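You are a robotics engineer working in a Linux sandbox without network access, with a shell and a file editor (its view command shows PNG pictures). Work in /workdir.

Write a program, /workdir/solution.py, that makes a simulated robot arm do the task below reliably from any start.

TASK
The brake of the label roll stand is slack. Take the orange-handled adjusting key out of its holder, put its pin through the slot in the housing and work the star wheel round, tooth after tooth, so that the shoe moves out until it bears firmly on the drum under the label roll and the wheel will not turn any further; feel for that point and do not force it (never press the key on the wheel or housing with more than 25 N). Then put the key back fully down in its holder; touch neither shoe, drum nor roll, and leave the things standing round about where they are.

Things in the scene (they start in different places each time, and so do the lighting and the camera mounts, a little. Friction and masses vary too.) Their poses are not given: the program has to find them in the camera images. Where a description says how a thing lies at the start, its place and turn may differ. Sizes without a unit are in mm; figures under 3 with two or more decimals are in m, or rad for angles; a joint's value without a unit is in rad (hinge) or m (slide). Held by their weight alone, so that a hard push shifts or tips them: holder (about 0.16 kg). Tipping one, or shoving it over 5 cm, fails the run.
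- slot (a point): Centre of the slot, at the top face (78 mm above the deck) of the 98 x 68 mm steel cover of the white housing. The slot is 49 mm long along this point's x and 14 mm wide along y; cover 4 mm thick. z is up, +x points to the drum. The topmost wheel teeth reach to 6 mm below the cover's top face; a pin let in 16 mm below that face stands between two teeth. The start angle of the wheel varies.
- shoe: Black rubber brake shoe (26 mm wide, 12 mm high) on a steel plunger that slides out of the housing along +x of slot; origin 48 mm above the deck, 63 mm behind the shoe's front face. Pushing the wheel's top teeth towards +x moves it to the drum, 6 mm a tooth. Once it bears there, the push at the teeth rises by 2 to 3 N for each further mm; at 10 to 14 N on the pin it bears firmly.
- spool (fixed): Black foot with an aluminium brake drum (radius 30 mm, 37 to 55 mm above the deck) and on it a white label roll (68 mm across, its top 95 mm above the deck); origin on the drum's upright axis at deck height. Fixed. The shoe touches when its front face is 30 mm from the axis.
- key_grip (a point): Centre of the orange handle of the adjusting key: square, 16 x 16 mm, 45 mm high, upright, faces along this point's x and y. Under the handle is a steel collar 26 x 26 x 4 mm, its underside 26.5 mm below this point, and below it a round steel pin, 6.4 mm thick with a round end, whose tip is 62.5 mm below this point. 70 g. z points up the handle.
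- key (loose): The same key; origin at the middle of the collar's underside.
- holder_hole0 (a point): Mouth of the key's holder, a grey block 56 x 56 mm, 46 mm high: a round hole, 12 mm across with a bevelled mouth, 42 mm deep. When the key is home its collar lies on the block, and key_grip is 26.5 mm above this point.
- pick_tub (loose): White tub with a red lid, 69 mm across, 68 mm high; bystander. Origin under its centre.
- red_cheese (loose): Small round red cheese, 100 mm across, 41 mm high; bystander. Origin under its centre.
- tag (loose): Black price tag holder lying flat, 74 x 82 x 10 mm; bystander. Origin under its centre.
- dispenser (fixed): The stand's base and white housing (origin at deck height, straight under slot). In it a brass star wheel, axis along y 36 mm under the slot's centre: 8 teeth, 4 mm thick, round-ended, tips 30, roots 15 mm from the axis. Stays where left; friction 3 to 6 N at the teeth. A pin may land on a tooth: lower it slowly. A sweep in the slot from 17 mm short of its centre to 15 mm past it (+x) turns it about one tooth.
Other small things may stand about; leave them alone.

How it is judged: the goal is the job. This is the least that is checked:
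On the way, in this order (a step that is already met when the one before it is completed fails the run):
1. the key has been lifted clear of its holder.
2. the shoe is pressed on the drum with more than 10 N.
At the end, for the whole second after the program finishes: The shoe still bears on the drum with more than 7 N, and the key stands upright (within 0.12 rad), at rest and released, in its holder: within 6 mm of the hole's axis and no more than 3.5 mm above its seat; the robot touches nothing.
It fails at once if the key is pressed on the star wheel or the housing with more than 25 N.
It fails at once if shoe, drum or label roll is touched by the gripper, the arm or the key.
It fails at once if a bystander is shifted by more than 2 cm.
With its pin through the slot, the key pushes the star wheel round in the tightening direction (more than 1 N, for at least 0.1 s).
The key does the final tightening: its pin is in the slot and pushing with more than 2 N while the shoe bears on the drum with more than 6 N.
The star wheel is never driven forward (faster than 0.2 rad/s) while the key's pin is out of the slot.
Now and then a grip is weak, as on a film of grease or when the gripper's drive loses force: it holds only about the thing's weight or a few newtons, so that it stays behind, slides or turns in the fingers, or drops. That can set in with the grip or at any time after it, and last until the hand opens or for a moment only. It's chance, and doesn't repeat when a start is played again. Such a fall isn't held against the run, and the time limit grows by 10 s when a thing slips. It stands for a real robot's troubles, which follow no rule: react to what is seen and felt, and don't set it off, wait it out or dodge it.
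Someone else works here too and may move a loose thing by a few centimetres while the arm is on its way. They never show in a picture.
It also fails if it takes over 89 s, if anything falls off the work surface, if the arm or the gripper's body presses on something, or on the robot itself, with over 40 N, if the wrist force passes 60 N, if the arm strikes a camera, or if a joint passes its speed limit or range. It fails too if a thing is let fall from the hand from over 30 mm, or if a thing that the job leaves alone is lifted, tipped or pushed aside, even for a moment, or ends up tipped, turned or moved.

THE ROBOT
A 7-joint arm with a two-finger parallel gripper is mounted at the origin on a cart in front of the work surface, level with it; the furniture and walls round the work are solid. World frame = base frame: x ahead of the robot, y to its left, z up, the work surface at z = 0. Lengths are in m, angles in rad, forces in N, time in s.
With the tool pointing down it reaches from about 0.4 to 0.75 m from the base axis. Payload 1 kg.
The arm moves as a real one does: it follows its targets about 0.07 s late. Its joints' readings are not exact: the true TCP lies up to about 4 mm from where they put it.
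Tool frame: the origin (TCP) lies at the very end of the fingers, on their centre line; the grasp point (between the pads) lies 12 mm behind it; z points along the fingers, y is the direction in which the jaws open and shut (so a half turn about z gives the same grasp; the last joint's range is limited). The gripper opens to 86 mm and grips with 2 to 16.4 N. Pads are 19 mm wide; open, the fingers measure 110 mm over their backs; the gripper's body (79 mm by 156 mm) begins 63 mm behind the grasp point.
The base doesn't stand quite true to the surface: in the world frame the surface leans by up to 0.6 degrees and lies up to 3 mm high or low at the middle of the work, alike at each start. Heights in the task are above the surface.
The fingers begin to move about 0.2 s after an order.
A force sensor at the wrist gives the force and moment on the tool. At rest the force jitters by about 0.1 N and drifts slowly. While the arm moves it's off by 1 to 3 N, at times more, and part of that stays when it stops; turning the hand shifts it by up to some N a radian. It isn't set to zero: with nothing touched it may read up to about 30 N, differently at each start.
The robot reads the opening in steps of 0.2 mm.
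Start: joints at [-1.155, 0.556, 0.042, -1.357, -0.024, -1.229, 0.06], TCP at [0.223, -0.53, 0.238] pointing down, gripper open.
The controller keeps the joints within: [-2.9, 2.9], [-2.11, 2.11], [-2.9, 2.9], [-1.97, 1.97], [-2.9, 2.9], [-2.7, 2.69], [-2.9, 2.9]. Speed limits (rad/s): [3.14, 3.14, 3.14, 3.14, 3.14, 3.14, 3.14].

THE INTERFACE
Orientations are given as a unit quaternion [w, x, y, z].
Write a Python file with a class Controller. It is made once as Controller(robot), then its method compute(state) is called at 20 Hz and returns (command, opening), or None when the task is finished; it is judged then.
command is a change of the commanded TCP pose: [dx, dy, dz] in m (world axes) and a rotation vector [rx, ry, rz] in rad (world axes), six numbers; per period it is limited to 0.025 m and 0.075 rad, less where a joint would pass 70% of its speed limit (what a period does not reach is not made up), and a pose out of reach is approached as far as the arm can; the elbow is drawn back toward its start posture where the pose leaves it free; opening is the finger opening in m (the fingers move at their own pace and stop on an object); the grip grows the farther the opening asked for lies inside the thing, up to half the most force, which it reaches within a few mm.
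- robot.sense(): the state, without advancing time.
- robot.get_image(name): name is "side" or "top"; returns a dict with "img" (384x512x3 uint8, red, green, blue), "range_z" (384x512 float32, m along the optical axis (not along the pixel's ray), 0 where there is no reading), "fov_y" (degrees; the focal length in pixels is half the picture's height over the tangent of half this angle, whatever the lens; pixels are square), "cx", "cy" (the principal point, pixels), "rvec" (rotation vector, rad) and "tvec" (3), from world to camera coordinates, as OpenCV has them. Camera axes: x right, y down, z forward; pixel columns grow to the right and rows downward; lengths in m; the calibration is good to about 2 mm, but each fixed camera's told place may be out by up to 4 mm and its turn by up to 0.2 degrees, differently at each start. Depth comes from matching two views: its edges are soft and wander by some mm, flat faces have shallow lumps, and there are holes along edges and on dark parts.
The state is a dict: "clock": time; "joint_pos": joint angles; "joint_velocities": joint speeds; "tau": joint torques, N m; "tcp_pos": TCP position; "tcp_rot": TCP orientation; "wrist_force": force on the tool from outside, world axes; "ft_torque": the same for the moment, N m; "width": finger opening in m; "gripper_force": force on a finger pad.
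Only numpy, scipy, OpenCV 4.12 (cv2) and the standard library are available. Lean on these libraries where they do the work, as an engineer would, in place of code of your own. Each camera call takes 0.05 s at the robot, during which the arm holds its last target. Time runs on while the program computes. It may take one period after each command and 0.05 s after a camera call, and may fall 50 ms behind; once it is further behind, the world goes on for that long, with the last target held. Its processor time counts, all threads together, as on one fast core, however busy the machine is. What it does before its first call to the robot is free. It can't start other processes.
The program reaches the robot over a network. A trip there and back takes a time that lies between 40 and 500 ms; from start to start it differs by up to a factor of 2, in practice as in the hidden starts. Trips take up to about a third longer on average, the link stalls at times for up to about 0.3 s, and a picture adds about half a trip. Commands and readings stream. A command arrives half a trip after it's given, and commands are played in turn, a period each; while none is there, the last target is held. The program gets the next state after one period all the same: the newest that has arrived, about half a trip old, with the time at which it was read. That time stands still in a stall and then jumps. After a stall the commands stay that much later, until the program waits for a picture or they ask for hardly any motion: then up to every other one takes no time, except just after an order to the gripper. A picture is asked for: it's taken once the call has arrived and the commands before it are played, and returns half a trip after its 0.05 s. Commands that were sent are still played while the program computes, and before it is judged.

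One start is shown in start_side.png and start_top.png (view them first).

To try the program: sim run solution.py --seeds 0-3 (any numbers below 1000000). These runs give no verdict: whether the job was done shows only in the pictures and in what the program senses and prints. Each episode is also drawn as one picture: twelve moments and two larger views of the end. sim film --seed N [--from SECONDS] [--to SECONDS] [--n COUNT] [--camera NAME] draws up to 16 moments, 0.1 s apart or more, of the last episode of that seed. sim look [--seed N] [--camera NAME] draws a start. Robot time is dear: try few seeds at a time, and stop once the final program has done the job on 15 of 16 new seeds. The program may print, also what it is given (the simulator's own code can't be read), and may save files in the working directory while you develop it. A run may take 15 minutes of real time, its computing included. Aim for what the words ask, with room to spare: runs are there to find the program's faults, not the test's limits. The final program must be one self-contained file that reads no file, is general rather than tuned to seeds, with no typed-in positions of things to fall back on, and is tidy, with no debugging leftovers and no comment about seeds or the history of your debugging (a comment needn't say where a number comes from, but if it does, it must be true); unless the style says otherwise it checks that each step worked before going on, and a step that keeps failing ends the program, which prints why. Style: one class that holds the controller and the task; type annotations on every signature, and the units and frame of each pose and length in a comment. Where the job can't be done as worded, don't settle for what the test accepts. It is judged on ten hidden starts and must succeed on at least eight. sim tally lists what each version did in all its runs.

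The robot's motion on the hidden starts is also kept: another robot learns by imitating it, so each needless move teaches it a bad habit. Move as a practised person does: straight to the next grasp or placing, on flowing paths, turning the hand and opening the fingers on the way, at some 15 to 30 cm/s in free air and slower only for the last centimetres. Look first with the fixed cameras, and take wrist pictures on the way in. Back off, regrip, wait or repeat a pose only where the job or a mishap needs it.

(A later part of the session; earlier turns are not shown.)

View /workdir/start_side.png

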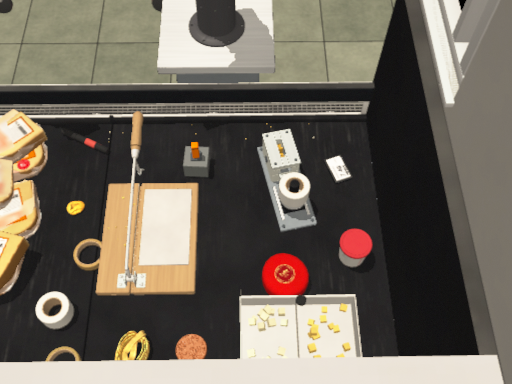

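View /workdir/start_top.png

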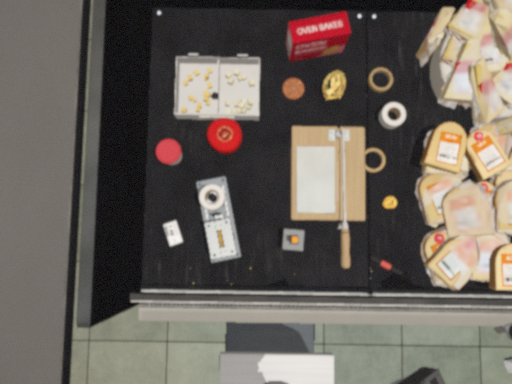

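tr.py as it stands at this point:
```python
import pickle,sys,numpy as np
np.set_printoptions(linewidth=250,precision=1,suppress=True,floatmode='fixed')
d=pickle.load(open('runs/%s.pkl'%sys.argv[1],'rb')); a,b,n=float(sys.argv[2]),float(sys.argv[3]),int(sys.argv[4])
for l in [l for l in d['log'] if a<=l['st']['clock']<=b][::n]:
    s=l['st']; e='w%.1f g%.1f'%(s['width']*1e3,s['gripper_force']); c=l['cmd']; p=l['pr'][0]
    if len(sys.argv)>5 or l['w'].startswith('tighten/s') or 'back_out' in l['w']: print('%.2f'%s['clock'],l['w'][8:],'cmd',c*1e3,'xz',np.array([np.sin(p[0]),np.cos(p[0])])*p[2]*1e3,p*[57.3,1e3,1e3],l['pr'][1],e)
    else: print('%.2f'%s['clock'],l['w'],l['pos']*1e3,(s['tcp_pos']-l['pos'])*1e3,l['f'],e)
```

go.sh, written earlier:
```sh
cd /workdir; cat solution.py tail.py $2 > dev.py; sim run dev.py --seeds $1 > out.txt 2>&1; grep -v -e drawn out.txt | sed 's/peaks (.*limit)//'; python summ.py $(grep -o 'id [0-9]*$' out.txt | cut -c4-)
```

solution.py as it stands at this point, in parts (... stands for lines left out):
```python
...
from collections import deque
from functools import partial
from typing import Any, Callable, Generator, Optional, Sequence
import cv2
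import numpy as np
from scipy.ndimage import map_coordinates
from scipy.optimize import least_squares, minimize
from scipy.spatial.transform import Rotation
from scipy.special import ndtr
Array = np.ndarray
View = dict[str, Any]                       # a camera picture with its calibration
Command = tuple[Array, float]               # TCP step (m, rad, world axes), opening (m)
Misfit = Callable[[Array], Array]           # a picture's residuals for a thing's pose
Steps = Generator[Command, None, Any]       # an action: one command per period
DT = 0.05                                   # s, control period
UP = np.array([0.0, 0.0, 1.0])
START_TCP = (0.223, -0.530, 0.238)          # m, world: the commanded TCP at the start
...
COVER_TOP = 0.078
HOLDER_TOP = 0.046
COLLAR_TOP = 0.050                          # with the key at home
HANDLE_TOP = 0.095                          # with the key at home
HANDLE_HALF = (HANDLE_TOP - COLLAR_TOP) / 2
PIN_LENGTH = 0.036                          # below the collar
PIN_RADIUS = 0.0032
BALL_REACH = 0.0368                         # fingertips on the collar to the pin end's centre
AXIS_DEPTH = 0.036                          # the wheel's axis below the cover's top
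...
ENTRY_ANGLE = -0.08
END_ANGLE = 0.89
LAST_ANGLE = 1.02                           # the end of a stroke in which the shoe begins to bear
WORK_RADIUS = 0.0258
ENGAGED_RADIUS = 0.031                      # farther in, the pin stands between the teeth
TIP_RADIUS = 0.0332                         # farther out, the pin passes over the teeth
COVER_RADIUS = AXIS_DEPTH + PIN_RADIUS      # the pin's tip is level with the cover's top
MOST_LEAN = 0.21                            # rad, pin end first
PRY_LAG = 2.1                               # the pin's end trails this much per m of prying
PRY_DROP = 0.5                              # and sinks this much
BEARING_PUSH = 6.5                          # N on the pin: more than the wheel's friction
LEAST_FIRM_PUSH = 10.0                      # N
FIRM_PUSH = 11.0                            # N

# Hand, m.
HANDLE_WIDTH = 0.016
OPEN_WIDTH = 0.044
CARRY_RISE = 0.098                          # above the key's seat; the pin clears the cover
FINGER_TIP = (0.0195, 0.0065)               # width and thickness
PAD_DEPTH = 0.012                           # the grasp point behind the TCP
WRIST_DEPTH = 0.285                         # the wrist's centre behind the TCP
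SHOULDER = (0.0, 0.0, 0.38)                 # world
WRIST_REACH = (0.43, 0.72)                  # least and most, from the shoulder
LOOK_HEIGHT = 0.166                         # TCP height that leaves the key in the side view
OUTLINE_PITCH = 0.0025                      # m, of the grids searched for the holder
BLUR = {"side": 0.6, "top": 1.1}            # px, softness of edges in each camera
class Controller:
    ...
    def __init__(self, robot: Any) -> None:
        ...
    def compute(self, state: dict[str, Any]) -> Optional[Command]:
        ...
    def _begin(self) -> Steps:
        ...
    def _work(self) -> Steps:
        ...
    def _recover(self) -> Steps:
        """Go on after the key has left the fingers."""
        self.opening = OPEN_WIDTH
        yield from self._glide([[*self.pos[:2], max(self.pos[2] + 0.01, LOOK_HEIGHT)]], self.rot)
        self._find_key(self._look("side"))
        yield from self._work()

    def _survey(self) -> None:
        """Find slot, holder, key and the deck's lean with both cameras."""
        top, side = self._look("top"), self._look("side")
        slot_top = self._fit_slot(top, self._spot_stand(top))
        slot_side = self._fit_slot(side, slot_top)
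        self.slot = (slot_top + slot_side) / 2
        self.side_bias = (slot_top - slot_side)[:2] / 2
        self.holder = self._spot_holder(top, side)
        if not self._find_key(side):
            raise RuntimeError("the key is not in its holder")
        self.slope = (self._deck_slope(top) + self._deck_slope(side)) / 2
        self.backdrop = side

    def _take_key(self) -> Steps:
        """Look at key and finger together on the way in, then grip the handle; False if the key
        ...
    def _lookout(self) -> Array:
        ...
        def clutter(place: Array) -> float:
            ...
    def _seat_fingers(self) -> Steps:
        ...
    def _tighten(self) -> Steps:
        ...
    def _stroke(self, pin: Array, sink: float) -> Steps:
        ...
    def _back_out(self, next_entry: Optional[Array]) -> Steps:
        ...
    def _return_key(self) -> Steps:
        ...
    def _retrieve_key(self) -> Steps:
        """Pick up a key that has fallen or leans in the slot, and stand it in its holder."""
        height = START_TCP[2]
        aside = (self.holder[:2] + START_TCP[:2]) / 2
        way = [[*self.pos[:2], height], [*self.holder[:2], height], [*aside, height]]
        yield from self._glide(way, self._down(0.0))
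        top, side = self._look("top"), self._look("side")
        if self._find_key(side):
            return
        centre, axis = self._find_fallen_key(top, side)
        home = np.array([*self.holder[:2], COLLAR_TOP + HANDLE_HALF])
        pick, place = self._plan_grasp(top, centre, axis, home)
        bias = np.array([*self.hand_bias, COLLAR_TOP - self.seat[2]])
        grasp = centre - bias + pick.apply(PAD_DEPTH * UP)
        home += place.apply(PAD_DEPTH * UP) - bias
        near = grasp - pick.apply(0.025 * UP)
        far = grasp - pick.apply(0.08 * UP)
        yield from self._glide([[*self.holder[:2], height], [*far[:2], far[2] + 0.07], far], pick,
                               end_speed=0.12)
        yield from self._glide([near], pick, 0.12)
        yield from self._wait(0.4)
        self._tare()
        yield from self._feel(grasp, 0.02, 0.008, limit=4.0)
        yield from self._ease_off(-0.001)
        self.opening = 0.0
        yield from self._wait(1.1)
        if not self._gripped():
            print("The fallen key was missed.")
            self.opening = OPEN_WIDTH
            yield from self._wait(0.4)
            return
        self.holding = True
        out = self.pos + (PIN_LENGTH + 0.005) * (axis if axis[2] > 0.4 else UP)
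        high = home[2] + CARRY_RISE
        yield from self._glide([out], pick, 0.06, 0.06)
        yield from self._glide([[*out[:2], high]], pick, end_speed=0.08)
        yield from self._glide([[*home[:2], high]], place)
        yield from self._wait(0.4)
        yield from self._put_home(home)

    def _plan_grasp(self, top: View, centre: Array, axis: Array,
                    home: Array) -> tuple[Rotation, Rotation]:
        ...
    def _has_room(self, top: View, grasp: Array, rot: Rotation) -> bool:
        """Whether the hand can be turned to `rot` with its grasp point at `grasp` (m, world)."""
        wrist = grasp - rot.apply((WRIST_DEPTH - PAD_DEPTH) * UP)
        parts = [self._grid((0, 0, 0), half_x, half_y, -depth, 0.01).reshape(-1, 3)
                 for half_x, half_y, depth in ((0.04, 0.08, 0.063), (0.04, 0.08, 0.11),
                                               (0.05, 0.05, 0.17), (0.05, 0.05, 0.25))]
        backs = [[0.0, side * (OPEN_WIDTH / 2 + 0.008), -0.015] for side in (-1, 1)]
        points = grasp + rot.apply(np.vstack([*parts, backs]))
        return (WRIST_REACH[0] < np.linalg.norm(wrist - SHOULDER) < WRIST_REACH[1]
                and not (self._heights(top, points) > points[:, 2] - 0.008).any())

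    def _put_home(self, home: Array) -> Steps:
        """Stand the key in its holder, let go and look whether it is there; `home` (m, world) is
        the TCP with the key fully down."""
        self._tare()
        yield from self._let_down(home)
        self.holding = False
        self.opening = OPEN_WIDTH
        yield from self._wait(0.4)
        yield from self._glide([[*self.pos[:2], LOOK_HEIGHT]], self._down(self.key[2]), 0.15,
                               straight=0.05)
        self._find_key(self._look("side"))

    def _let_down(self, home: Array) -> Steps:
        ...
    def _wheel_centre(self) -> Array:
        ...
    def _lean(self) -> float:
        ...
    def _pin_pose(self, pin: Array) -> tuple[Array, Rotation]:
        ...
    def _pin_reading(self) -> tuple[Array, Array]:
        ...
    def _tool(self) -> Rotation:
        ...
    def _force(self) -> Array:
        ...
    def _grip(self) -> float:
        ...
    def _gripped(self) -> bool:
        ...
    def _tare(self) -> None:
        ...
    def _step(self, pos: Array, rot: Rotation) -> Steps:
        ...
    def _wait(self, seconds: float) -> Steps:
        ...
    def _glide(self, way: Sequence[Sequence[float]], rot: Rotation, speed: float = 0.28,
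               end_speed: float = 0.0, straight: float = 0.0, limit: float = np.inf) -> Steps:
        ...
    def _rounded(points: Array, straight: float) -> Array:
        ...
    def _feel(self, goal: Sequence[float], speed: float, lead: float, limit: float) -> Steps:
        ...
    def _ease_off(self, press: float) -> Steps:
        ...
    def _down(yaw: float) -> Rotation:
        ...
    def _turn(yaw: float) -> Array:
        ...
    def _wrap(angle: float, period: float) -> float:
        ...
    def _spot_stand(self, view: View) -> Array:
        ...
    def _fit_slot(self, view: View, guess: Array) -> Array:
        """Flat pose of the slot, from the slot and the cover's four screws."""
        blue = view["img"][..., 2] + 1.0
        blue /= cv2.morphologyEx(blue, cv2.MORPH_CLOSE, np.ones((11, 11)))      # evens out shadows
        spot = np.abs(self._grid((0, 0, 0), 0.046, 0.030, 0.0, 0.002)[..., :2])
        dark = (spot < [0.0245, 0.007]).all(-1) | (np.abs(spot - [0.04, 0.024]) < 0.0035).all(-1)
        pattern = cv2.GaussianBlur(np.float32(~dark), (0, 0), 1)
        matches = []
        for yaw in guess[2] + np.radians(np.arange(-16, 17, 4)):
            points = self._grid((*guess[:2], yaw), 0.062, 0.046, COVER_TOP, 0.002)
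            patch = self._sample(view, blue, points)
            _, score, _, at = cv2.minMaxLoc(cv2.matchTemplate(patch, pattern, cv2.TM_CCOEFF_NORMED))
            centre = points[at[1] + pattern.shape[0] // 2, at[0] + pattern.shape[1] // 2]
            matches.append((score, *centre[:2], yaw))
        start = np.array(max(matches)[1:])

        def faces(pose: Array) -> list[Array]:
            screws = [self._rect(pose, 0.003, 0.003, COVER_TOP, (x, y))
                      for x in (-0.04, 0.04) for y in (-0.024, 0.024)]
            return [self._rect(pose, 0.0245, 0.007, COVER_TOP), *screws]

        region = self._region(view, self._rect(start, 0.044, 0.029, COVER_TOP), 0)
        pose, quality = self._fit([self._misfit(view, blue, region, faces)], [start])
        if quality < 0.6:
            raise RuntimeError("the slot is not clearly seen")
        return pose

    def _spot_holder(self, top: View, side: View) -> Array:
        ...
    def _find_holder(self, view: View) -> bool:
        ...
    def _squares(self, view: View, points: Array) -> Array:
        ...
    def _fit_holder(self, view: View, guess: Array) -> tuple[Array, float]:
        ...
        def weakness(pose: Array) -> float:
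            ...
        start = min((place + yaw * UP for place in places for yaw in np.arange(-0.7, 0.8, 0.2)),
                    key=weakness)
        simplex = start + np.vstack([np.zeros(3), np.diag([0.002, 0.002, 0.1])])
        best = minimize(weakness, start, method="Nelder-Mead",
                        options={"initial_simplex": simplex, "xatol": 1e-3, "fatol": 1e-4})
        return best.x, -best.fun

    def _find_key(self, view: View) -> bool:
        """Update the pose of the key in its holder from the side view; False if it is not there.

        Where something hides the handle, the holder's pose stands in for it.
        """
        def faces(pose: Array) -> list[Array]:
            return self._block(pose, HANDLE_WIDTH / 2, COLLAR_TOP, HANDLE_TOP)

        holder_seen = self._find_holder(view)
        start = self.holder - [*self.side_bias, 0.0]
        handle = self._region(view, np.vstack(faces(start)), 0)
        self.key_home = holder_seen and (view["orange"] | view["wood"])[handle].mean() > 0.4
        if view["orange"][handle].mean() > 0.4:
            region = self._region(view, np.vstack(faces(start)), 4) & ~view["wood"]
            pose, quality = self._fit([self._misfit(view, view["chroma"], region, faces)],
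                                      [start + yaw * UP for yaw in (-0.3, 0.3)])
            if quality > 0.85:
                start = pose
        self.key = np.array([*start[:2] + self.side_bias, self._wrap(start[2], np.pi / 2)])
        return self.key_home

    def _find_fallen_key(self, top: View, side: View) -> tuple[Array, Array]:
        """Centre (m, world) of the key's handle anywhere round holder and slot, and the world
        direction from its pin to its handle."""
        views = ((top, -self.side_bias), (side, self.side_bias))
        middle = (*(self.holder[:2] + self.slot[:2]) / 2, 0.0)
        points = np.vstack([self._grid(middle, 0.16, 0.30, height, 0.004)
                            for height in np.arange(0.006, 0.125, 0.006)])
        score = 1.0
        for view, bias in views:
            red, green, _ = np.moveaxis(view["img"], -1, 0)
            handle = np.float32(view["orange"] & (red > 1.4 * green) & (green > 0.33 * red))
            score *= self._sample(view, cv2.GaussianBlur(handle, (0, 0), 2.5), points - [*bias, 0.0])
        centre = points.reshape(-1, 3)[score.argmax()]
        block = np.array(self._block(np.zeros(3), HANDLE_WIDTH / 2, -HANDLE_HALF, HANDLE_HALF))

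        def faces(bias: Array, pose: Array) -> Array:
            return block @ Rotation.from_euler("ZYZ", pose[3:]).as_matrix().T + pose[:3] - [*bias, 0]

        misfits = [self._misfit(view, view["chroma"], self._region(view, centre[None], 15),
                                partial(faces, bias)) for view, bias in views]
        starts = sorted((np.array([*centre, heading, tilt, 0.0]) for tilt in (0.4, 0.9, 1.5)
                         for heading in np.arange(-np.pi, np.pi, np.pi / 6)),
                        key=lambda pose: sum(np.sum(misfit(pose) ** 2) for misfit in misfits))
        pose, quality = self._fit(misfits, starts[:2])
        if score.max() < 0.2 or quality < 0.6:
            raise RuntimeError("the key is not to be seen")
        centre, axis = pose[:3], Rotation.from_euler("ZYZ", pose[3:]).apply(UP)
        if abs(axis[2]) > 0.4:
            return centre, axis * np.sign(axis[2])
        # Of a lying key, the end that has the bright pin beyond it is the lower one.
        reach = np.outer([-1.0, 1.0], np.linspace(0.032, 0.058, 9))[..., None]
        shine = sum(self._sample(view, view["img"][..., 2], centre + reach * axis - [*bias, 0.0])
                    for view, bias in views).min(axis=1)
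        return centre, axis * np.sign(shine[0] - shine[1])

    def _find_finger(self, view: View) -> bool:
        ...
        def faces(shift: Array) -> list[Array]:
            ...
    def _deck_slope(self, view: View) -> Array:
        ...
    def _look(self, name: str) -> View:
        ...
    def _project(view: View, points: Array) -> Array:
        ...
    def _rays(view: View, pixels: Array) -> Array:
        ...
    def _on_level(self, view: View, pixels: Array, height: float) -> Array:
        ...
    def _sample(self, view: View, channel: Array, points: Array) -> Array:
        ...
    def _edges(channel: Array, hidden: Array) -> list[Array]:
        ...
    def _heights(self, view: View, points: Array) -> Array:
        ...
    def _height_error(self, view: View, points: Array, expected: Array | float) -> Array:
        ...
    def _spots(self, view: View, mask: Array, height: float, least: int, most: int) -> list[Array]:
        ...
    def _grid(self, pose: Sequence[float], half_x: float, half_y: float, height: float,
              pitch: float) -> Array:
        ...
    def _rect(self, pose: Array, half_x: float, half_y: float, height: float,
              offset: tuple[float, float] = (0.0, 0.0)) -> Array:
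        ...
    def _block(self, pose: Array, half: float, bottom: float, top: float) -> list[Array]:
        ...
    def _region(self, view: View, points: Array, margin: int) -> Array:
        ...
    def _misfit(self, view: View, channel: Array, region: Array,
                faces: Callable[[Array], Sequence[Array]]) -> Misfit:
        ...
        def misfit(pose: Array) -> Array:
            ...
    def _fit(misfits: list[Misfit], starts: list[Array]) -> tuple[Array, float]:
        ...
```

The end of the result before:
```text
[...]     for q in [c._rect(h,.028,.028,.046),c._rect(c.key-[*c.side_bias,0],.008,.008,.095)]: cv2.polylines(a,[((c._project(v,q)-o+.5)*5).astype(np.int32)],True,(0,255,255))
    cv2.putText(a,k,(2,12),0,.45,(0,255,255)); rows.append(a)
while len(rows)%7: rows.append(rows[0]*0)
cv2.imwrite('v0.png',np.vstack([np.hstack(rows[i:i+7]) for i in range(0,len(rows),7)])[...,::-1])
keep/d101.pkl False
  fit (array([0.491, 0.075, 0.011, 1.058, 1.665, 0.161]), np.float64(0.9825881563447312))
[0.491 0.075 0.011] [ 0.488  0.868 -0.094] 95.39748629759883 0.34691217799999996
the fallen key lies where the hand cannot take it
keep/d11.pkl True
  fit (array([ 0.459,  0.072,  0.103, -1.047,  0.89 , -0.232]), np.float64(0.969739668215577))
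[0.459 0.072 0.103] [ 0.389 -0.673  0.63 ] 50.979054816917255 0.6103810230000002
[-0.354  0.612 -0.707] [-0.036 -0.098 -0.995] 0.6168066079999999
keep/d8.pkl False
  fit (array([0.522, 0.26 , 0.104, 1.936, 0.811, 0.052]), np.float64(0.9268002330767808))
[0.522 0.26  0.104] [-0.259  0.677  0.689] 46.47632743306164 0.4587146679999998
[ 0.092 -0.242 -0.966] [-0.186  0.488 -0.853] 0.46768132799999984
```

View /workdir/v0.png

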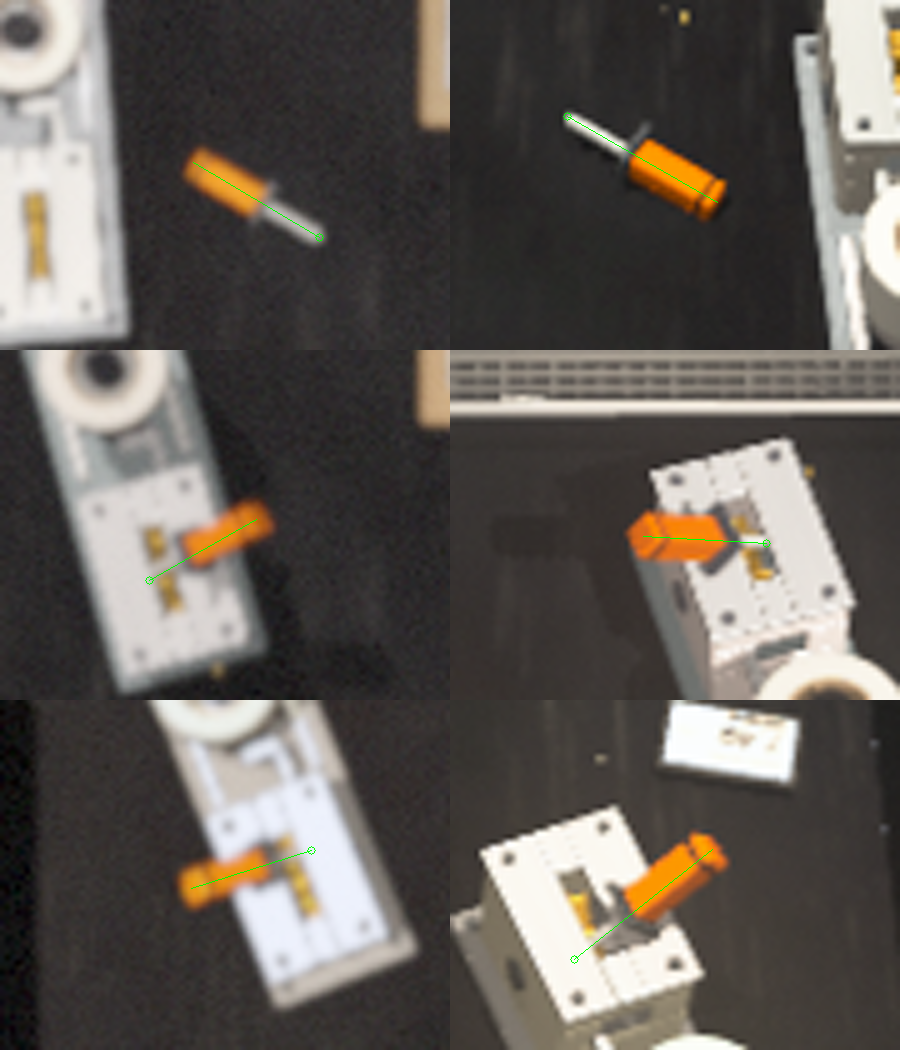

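```bash
cd /workdir && python - <<'E'
s=open('solution.py').read()
def rep(a,b,n=1):
    global s
    assert s.count(a)==n,(a,s.count(a))
    s=s.replace(a,b)
rep("PAD_DEPTH = 0.012                           # the grasp point behind the TCP","PINCH_DEPTH = 0.003                         # the middle of a fallen key's handle behind the TCP")
s=s.replace("PAD_DEPTH","PINCH_DEPTH")
rep("((0.04, 0.08, 0.063), (0.04, 0.08, 0.11),","((0.04, 0.08, 0.072), (0.04, 0.08, 0.12),")
rep('''        self._find_key(self._look("side"))
        yield from self._work()''','''        self._find_key(self._look("side"), may_hide=False)
        yield from self._work()''')
rep('''        if self._find_key(side):
            return
        centre, axis = self._find_fallen_key(top, side)
        home = np.array([*self.holder[:2], COLLAR_TOP + HANDLE_HALF])
''','''        self._find_key(side)
        centre, axis = self._find_loose_key(top, side)
        home = np.array([*self.holder[:2], COLLAR_TOP + HANDLE_HALF])
        self.key_home = np.linalg.norm(centre - home) < 0.012
        if self.key_home:
            return
''')
rep("_find_fallen_key","_find_loose_key")
rep('''    def _find_key(self, view: View) -> bool:''','''    def _find_key(self, view: View, may_hide: bool = True) -> bool:''')
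rep('''        Where something hides the handle, the holder's pose stands in for it.''','''        Where something hides the handle and `may_hide`, the holder's pose stands in for it.''')
rep('''        self.key_home = holder_seen and (view["orange"] | view["wood"])[handle].mean() > 0.4''',
'''        signs = view["orange"] | (view["wood"] & may_hide)
        self.key_home = holder_seen and signs[handle].mean() > 0.4''')
rep('''        if score.max() < 0.2 or quality < 0.6:
            raise RuntimeError("the key is not to be seen")
''','''        if quality < 0.6:
            raise RuntimeError("the key is not clearly seen")
''')
rep('''        centre = points.reshape(-1, 3)[score.argmax()]
''','''        if score.max() < 0.2:
            if not self.key_home:
                raise RuntimeError("the key is not to be seen")
            return np.array([*self.key[:2], COLLAR_TOP + HANDLE_HALF]), UP      # hidden at home
        centre = points.reshape(-1, 3)[score.argmax()]
''')
open('solution.py','w').write(s)
E
sed -i 's/_find_fallen_key/_find_loose_key/' t10.py
cat >> t10.py <<'E'
E
cat > dbg.py <<'E'
import solution,numpy as np
H=solution.Controller._heights
def h(s,v,p):
    r=H(s,v,p)
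    if p.ndim==2 and len(p)<700:
        b=r>p[:,2]-.008
        if b.any(): print('   hit',b.sum(),p[b][0],r[b][0])
    return r
solution.Controller._heights=h
exec(open('t10.py').read())
E
python dbg.py keep/d101.pkl keep/d8.pkl | uniq
```

```text
keep/d101.pkl False
  fit (array([0.491, 0.075, 0.011, 1.058, 1.665, 0.161]), np.float64(0.9825881563447312))
[0.491 0.075 0.011] [ 0.488  0.868 -0.094] 95.39748629759883 0.7016502990000002
   hit 29 [0.443 0.152 0.069] 0.06715109706369038
   hit 16 [0.442 0.15  0.07 ] 0.06389468176465529
   hit 9 [0.445 0.156 0.068] 0.06765906557054269
   hit 4 [0.445 0.155 0.073] 0.06765906557054269
   hit 91 [ 0.397 -0.201  0.032] 0.040391108073766224
   hit 46 [ 0.363 -0.384  0.041] 0.3610932012590504
   hit 47 [ 0.3   -0.159  0.032] 0.09686489880170446
the fallen key lies where the hand cannot take it
keep/d8.pkl False
  fit (array([0.522, 0.26 , 0.104, 1.936, 0.811, 0.052]), np.float64(0.9268002330767808))
[0.522 0.26  0.104] [-0.259  0.677  0.689] 46.47632743306164 0.4960669499999999
   hit 119 [0.429 0.391 0.189] 0.1965091086262949
   hit 70 [0.473 0.39  0.214] 0.20883339267459733
   hit 19 [0.431 0.387 0.309] 0.3075195827206474
[ 0.092 -0.242 -0.966] [-0.186  0.488 -0.853] 0.5110413330000001
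```

```bash
cd /workdir && cat > drop1.py <<'E'

_B2 = Controller
class Controller(_B2):
    t0=None
    def hook(s,r):
        w=s.where()
        if r is not None and s.t0 is None and s.tight and 'back_out' in w: s.t0=s.state['clock']
        if r is not None and s.t0 is not None and s.state['clock']<s.t0+1.6: return r[0],0.0166
        return r
    def _plan_grasp(s,top,c,a,h):
        print('fallen',c.round(3),a.round(2)); p,q=super()._plan_grasp(top,c,a,h); print(p.apply(UP).round(2),q.apply(UP).round(2)); return p,q
E
sed 's/s.tight and .back_out. in w:/w.startswith("tighten") and s.pos[1]>s.holder[1]+0.11:/; s/t0+1.6/t0+0.4/; s/0.0166/0.018/' drop1.py > drop2.py
bash go.sh 11,8 drop1.py 2>&1 | grep -v '^   st'; bash go.sh 100,101 drop2.py 2>&1 | grep -v '^   st'
```

```text
seed 11: ran (40.32 s, 1.54 s of it while the program computed)
  : {'wrist_N': 17.91, 'joint_speed': 0.4}
  printed:
    The key has slipped from the fingers.
    fallen [0.457 0.07  0.104] [ 0.36 -0.69  0.63]
    [-0.33  0.63 -0.71] [-0.04 -0.1  -0.99]
    The brake is firm and the key is back in its holder.
    id 44230
seed 8: stopped at 32.40 s: the arm or the gripper's body pressed on something with over 40 N (arm forearm on cheese_case_c2) (32.4 s, 1.78 s of it while the program computed)
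  : {'wrist_N': 13.37, 'joint_speed': 0.7}
  printed:
    The key has slipped from the fingers.
    fallen [0.522 0.26  0.104] [-0.28  0.67  0.69]
    [ 0.1  -0.24 -0.97] [-0.2   0.48 -0.85]
2 run
== 44230 slot [441.3 106.6  16.9] slope [-5.7  4.8] seat 49.9 hb [3.6 0.4] key [(388.5, -197.6, 12.2), (388.5, -197.6, 12.8), (387.6, -196.5, 5.2), (387.7, -196.5, 5.2), (388.1, -197.6, -25.4)] j4 -1.96
   take_key 0.6 (6.3s) F 18.1 
   return_key 18.5 (1.8s) F 2.5 last held dz 98.0 w 16.4 F [-0.4 -0.5  0.9]
   glide 20.4 (0.4s) F 1.4 
   retrieve_key 21.2 (16.1s) F 2.9 
seed 100: ran (15.62 s, 1.72 s of it while the program computed)
  : {'wrist_N': 10.3, 'joint_speed': 0.28}
  printed:
    The key has slipped from the fingers.
    fallen [0.405 0.04  0.012] [-0.97 -0.15 -0.19]
    Stopped: the fallen key lies where the hand cannot take it
    id 68418
seed 101: ran (55.88 s, 2.32 s of it while the program computed)
  : {'wrist_N': 14.31, 'joint_speed': 0.47}
  printed:
    The key has slipped from the fingers.
    fallen [0.48  0.03  0.008] [ 0.75 -0.65 -0.12]
    [-0.54  0.46 -0.71] [-0.01 -0.79 -0.61]
    The brake is firm and the key is back in its holder.
    id 61587
2 run
== 68418 slot [450.7 145.2  16.5] slope [-2.3  3.6] seat 49.8 hb [ 3.6 -0.8] key [(455.5, -157.0, 21.6), (455.5, -157.1, 22.0), (454.4, -154.6, 13.8), (454.5, -154.8, 13.7)] j4 -1.94
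   take_key 0.4 (5.9s) F 10.7 
   glide 9.4 (0.5s) F 0.7 
   retrieve_key 10.1 (2.8s) F 2.3 
== 61587 slot [458.2 178.7   5.8] slope [-1.4  3.5] seat 50.1 hb [5.1 1.5] key [(433.2, -138.9, -1.6), (433.2, -138.8, -1.0), (432.3, -139.3, 0.2), (432.4, -138.8, -0.0), (432.2, -137.6, 2.1), (432.2, -137.5, 3.3), (431.4, -138.5, 4.0)] j4 -1.95
   take_key 0.5 (6.2s) F 12.8 
   glide 9.9 (0.5s) F 1.5 
   retrieve_key 10.9 (18.5s) F 7.5 
   take_key 31.0 (4.8s) F 12.9 
   return_key 46.7 (6.4s) F 3.1 last held dz 0.8 w 16.0 F [-0.2  0.3  0.3]
```

```bash
cd /workdir && sim film --seed 8 --from 26 --to 32.4 --n 12; sim film --seed 101 --from 13 --to 31 --n 16; python tr.py 61587 13 31 5
```

```text
picture: /workdir/pics/part_1_8.png
picture: /workdir/pics/part_2_101.png
13.03 retrieve_key/glide [ 396.2 -206.7  238.0] [28.2 65.3  5.3] [0.4 1.2 0.5] w44.0 g0.0
13.28 retrieve_key/glide [ 363.2 -268.1  238.0] [37.2 68.9  5.0] [-0.3  0.4 -0.3] w44.0 g0.0
13.53 retrieve_key/glide [ 338.3 -314.7  238.0] [27.2 51.5  5.2] [-0.4 -0.4  0.6] w44.0 g0.0
13.78 retrieve_key/glide [ 328.8 -332.4  238.0] [ 9.3 19.3  5.1] [-0.1  0.3 -1.3] w44.0 g0.0
15.03 retrieve_key/glide [ 332.4 -325.6  238.0] [-4.2 -9.0  0.6] [-0.0  0.4  0.1] w44.0 g0.0
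15.27 retrieve_key/glide [ 351.3 -290.3  238.0] [-19.6 -39.7  -0.9] [-0.6 -0.2  0.0] w44.0 g0.0
15.53 retrieve_key/glide [ 382.7 -231.6  238.0] [-32.4 -62.6   0.4] [ 0.4  0.2 -0.6] w44.0 g0.0
15.78 retrieve_key/glide [ 415.7 -170.3  236.5] [-38.6 -66.3   3.7] [-1.4  0.1 -0.2] w44.0 g0.0
16.01 retrieve_key/glide [ 448.8 -113.0  215.8] [-40.6 -67.1  24.5] [-0.3 -0.2 -1.3] w44.0 g0.0
16.26 retrieve_key/glide [479.8 -63.6 177.8] [-37.7 -58.9  45.9] [-0.0 -0.2  0.2] w44.0 g0.0
16.52 retrieve_key/glide [505.5 -22.9 136.9] [-29.9 -46.8  46.2] [-1.5  1.4  0.6] w44.0 g0.0
16.77 retrieve_key/glide [515.6  -7.0  85.5] [-12.7 -18.4  58.0] [-1.1  0.9  1.1] w44.0 g0.0
17.02 retrieve_key/glide [509.7  -1.0  53.8] [ 4.3 -5.1 39.4] [-1.7  1.9 -0.5] w44.0 g0.0
17.28 retrieve_key/glide [494.2  12.3  33.4] [ 19.0 -15.4  22.2] [-1.0 -0.4  0.7] w44.0 g0.0
17.52 retrieve_key/glide [486.5  19.0  23.1] [12.7 -6.9 12.6] [0.1 0.0 0.6] w44.0 g0.0
17.77 retrieve_key/wait [486.5  19.0  23.1] [1.5 1.1 0.8] [-0.6  0.1  0.3] w44.0 g0.0
18.01 retrieve_key/feel [485.4  19.9  21.7] [ 2.1 -0.1  1.9] [0.3 0.1 0.0] w44.0 g0.0
18.27 retrieve_key/feel [482.7  22.2  18.2] [ 3.6 -2.1  4.5] [-0.2  0.1  0.3] w44.0 g0.0
18.52 retrieve_key/feel [480.0  24.5  14.6] [ 3.5 -3.1  4.8] [ 0.2 -0.3 -0.1] w44.0 g0.0
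18.74 retrieve_key/feel [477.3  26.8  11.1] [ 4.1 -3.2  5.6] [-0.0 -0.2  0.6] w44.0 g0.0
19.02 retrieve_key/feel [474.7  29.1   7.6] [ 3.3 -2.5  4.6] [0.3 0.0 0.0] w44.0 g0.0
19.27 retrieve_key/wait [473.1  30.5  10.2] [ 2.2 -1.5 -1.7] [ 0.0 -0.2 -0.0] w44.0 g0.0
19.52 retrieve_key/wait [473.1  30.5  10.2] [ 1.6 -0.9 -2.6] [ 2.7 -2.0  3.5] w44.0 g1.6
19.77 retrieve_key/wait [473.1  30.5  10.2] [-0.5  1.4 -2.4] [0.6 0.6 2.4] w28.7 g1.0
20.02 retrieve_key/wait [473.1  30.5  10.2] [-0.8  0.6 -1.5] [ 0.4 -0.2 -0.9] w16.0 g8.2
20.26 retrieve_key/wait [473.1  30.5  10.2] [-0.5  0.5 -0.1] [-0.5 -0.1 -0.8] w16.0 g8.2
20.52 retrieve_key/glide [473.1  30.5  18.4] [-0.5  0.4 -8.0] [-0.1  0.4 -1.0] w16.0 g8.2
20.74 retrieve_key/glide [473.1  30.5  33.3] [ -0.5  -0.0 -18.6] [ 0.3  0.4 -1.4] w16.0 g8.2
21.02 retrieve_key/glide [473.1  30.5  48.2] [  0.5  -0.1 -15.6] [-0.3 -0.5 -1.2] w16.0 g8.2
21.25 retrieve_key/glide [473.1  30.5  72.3] [  0.1   0.1 -26.5] [ 0.3  0.0 -1.3] w16.0 g8.2
21.52 retrieve_key/glide [473.1  30.5 124.0] [ -0.5   0.1 -55.3] [-1.0  0.2 -1.2] w16.0 g8.2
21.78 retrieve_key/glide [473.1  30.5 164.2] [ -3.1   0.6 -43.9] [-0.2  0.7 -0.0] w16.0 g8.2
22.02 retrieve_key/glide [469.1  15.7 168.7] [ 2.3 15.3 -5.9] [ 0.4 -0.2  0.2] w16.0 g8.2
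22.27 retrieve_key/glide [464.2  -2.9 168.7] [ 7.3 22.6  0.8] [-0.3  0.2 -0.8] w16.0 g8.2
22.52 retrieve_key/glide [459.2 -21.5 168.7] [ 6.8 19.1  1.1] [-0.4  0.2 -1.1] w16.0 g8.2
22.77 retrieve_key/glide [454.3 -40.1 168.7] [ 6.4 19.3  1.8] [-0.2 -0.5 -1.0] w16.0 g8.2
23.02 retrieve_key/glide [449.3 -58.7 168.7] [ 6.0 20.3  2.4] [ 0.2  0.2 -1.6] w16.0 g8.2
23.27 retrieve_key/glide [444.4 -77.3 168.7] [ 5.5 21.2  2.6] [-0.2  0.3 -1.2] w16.0 g8.2
23.52 retrieve_key/glide [439.4 -95.9 168.7] [ 6.8 22.1  5.6] [-0.4 -0.0 -1.7] w16.0 g8.2
23.77 retrieve_key/glide [ 434.5 -114.5  168.7] [ 6.7 23.9  3.5] [-0.4 -0.1 -1.6] w16.0 g8.2
24.02 retrieve_key/glide [ 429.6 -133.1  168.7] [ 7.3 24.2  1.2] [-0.5  0.3 -1.7] w16.0 g8.2
24.27 retrieve_key/wait [ 427.1 -142.2  168.7] [ 5.4 15.0 -0.4] [ 0.4  0.1 -1.7] w16.0 g8.2
24.52 retrieve_key/wait [ 427.1 -142.2  168.7] [0.6 0.3 0.7] [ 0.3 -0.2 -1.7] w16.0 g8.2
24.77 retrieve_key/put_home/let_down/glide [ 427.1 -142.2  163.5] [0.7 0.6 5.6] [ 0.3  0.2 -0.4] w16.0 g8.2
25.01 retrieve_key/put_home/let_down/glide [ 427.1 -142.2  137.1] [ 1.0  0.2 30.0] [-0.3 -0.1  0.7] w16.0 g8.2
25.27 retrieve_key/put_home/let_down/glide [ 427.1 -142.2  115.0] [ 0.8  0.4 24.8] [-0.5 -0.6  0.3] w16.0 g8.2
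25.52 retrieve_key/put_home/let_down/feel [ 427.1 -142.2  112.3] [0.3 0.3 3.5] [-0.6  0.2 -0.4] w16.0 g8.2
25.78 retrieve_key/put_home/let_down/feel [ 427.1 -142.2  108.8] [0.7 0.5 4.3] [-0.1 -0.3 -0.2] w16.0 g8.2
26.03 retrieve_key/put_home/let_down/feel [ 427.1 -142.2  105.3] [0.3 0.3 4.6] [ 0.6 -0.1 -0.2] w16.0 g8.2
26.28 retrieve_key/put_home/let_down/feel [ 427.1 -142.2  101.8] [0.5 0.2 4.7] [-0.0 -0.3 -0.5] w16.0 g8.2
26.52 retrieve_key/put_home/let_down/feel [ 427.1 -142.2   95.7] [0.7 0.1 7.7] [0.7 0.1 0.1] w16.0 g8.2
26.77 retrieve_key/put_home/let_down/feel [ 427.1 -142.2   85.7] [ 0.6 -0.3 13.1] [0.7 0.0 0.5] w16.0 g8.2
27.02 retrieve_key/put_home/let_down/feel [ 427.1 -142.2   80.7] [ 0.5 -0.0  6.8] [ 0.4 -0.4  0.1] w16.0 g8.2
27.28 retrieve_key/put_home/let_down/feel [ 427.1 -142.2   76.7] [ 0.2 -0.1  4.4] [0.6 0.1 0.4] w16.0 g8.2
27.52 retrieve_key/put_home/let_down/feel [ 427.1 -142.2   72.7] [0.3 0.1 5.1] [ 0.2 -0.8 -0.3] w16.0 g8.2
27.74 retrieve_key/put_home/wait [ 427.1 -142.2   71.5] [0.2 0.0 2.7] [ 0.0 -0.8  0.1] w16.0 g8.2
28.02 retrieve_key/put_home/wait [ 427.1 -142.2   71.5] [0.1 0.1 0.4] [ 0.2 -0.4 -0.0] w16.0 g8.2
28.27 retrieve_key/put_home/glide [ 427.1 -142.2   79.7] [-0.0 -0.1 -7.6] [ 0.3 -0.2  1.0] w42.5 g0.0
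28.52 retrieve_key/put_home/glide [ 427.1 -142.2   89.5] [ -0.6  -0.1 -16.8] [0.2 0.4 0.1] w44.0 g0.0
28.77 retrieve_key/put_home/glide [ 427.1 -142.2   99.2] [ -0.5   0.1 -15.6] [-0.6  0.1  0.9] w44.0 g0.0
28.90 retrieve_key/put_home/glide [ 427.1 -142.2  109.0] [ -0.6  -0.6 -19.1] [ 0.6 -0.3  0.9] w44.0 g0.0
29.27 retrieve_key/put_home/glide [ 427.1 -142.2  118.8] [ -1.0   0.0 -15.7] [-0.3  0.2 -0.0] w44.0 g0.0
29.51 retrieve_key/put_home/glide [ 427.1 -142.2  128.5] [ -1.6  -0.5 -15.5] [ 0.3 -0.6  0.6] w44.0 g0.0
29.78 retrieve_key/put_home/glide [ 427.1 -142.2  138.3] [ -0.3   0.5 -14.9] [ 0.2  0.1 -0.1] w44.0 g0.0
30.02 retrieve_key/put_home/glide [ 427.1 -142.2  148.1] [  0.6  -0.7 -11.7] [0.1 0.3 0.3] w44.0 g0.0
30.27 retrieve_key/put_home/glide [ 427.1 -142.2  157.8] [ -3.6  -2.8 -12.1] [-0.2 -0.6  0.9] w44.0 g0.0
30.52 retrieve_key/put_home/glide [ 427.1 -142.2  166.0] [ -5.5  -4.2 -10.4] [0.2 0.3 0.5] w44.0 g0.0
```

View /workdir/pics/part_1_8.png

View /workdir/pics/part_2_101.png

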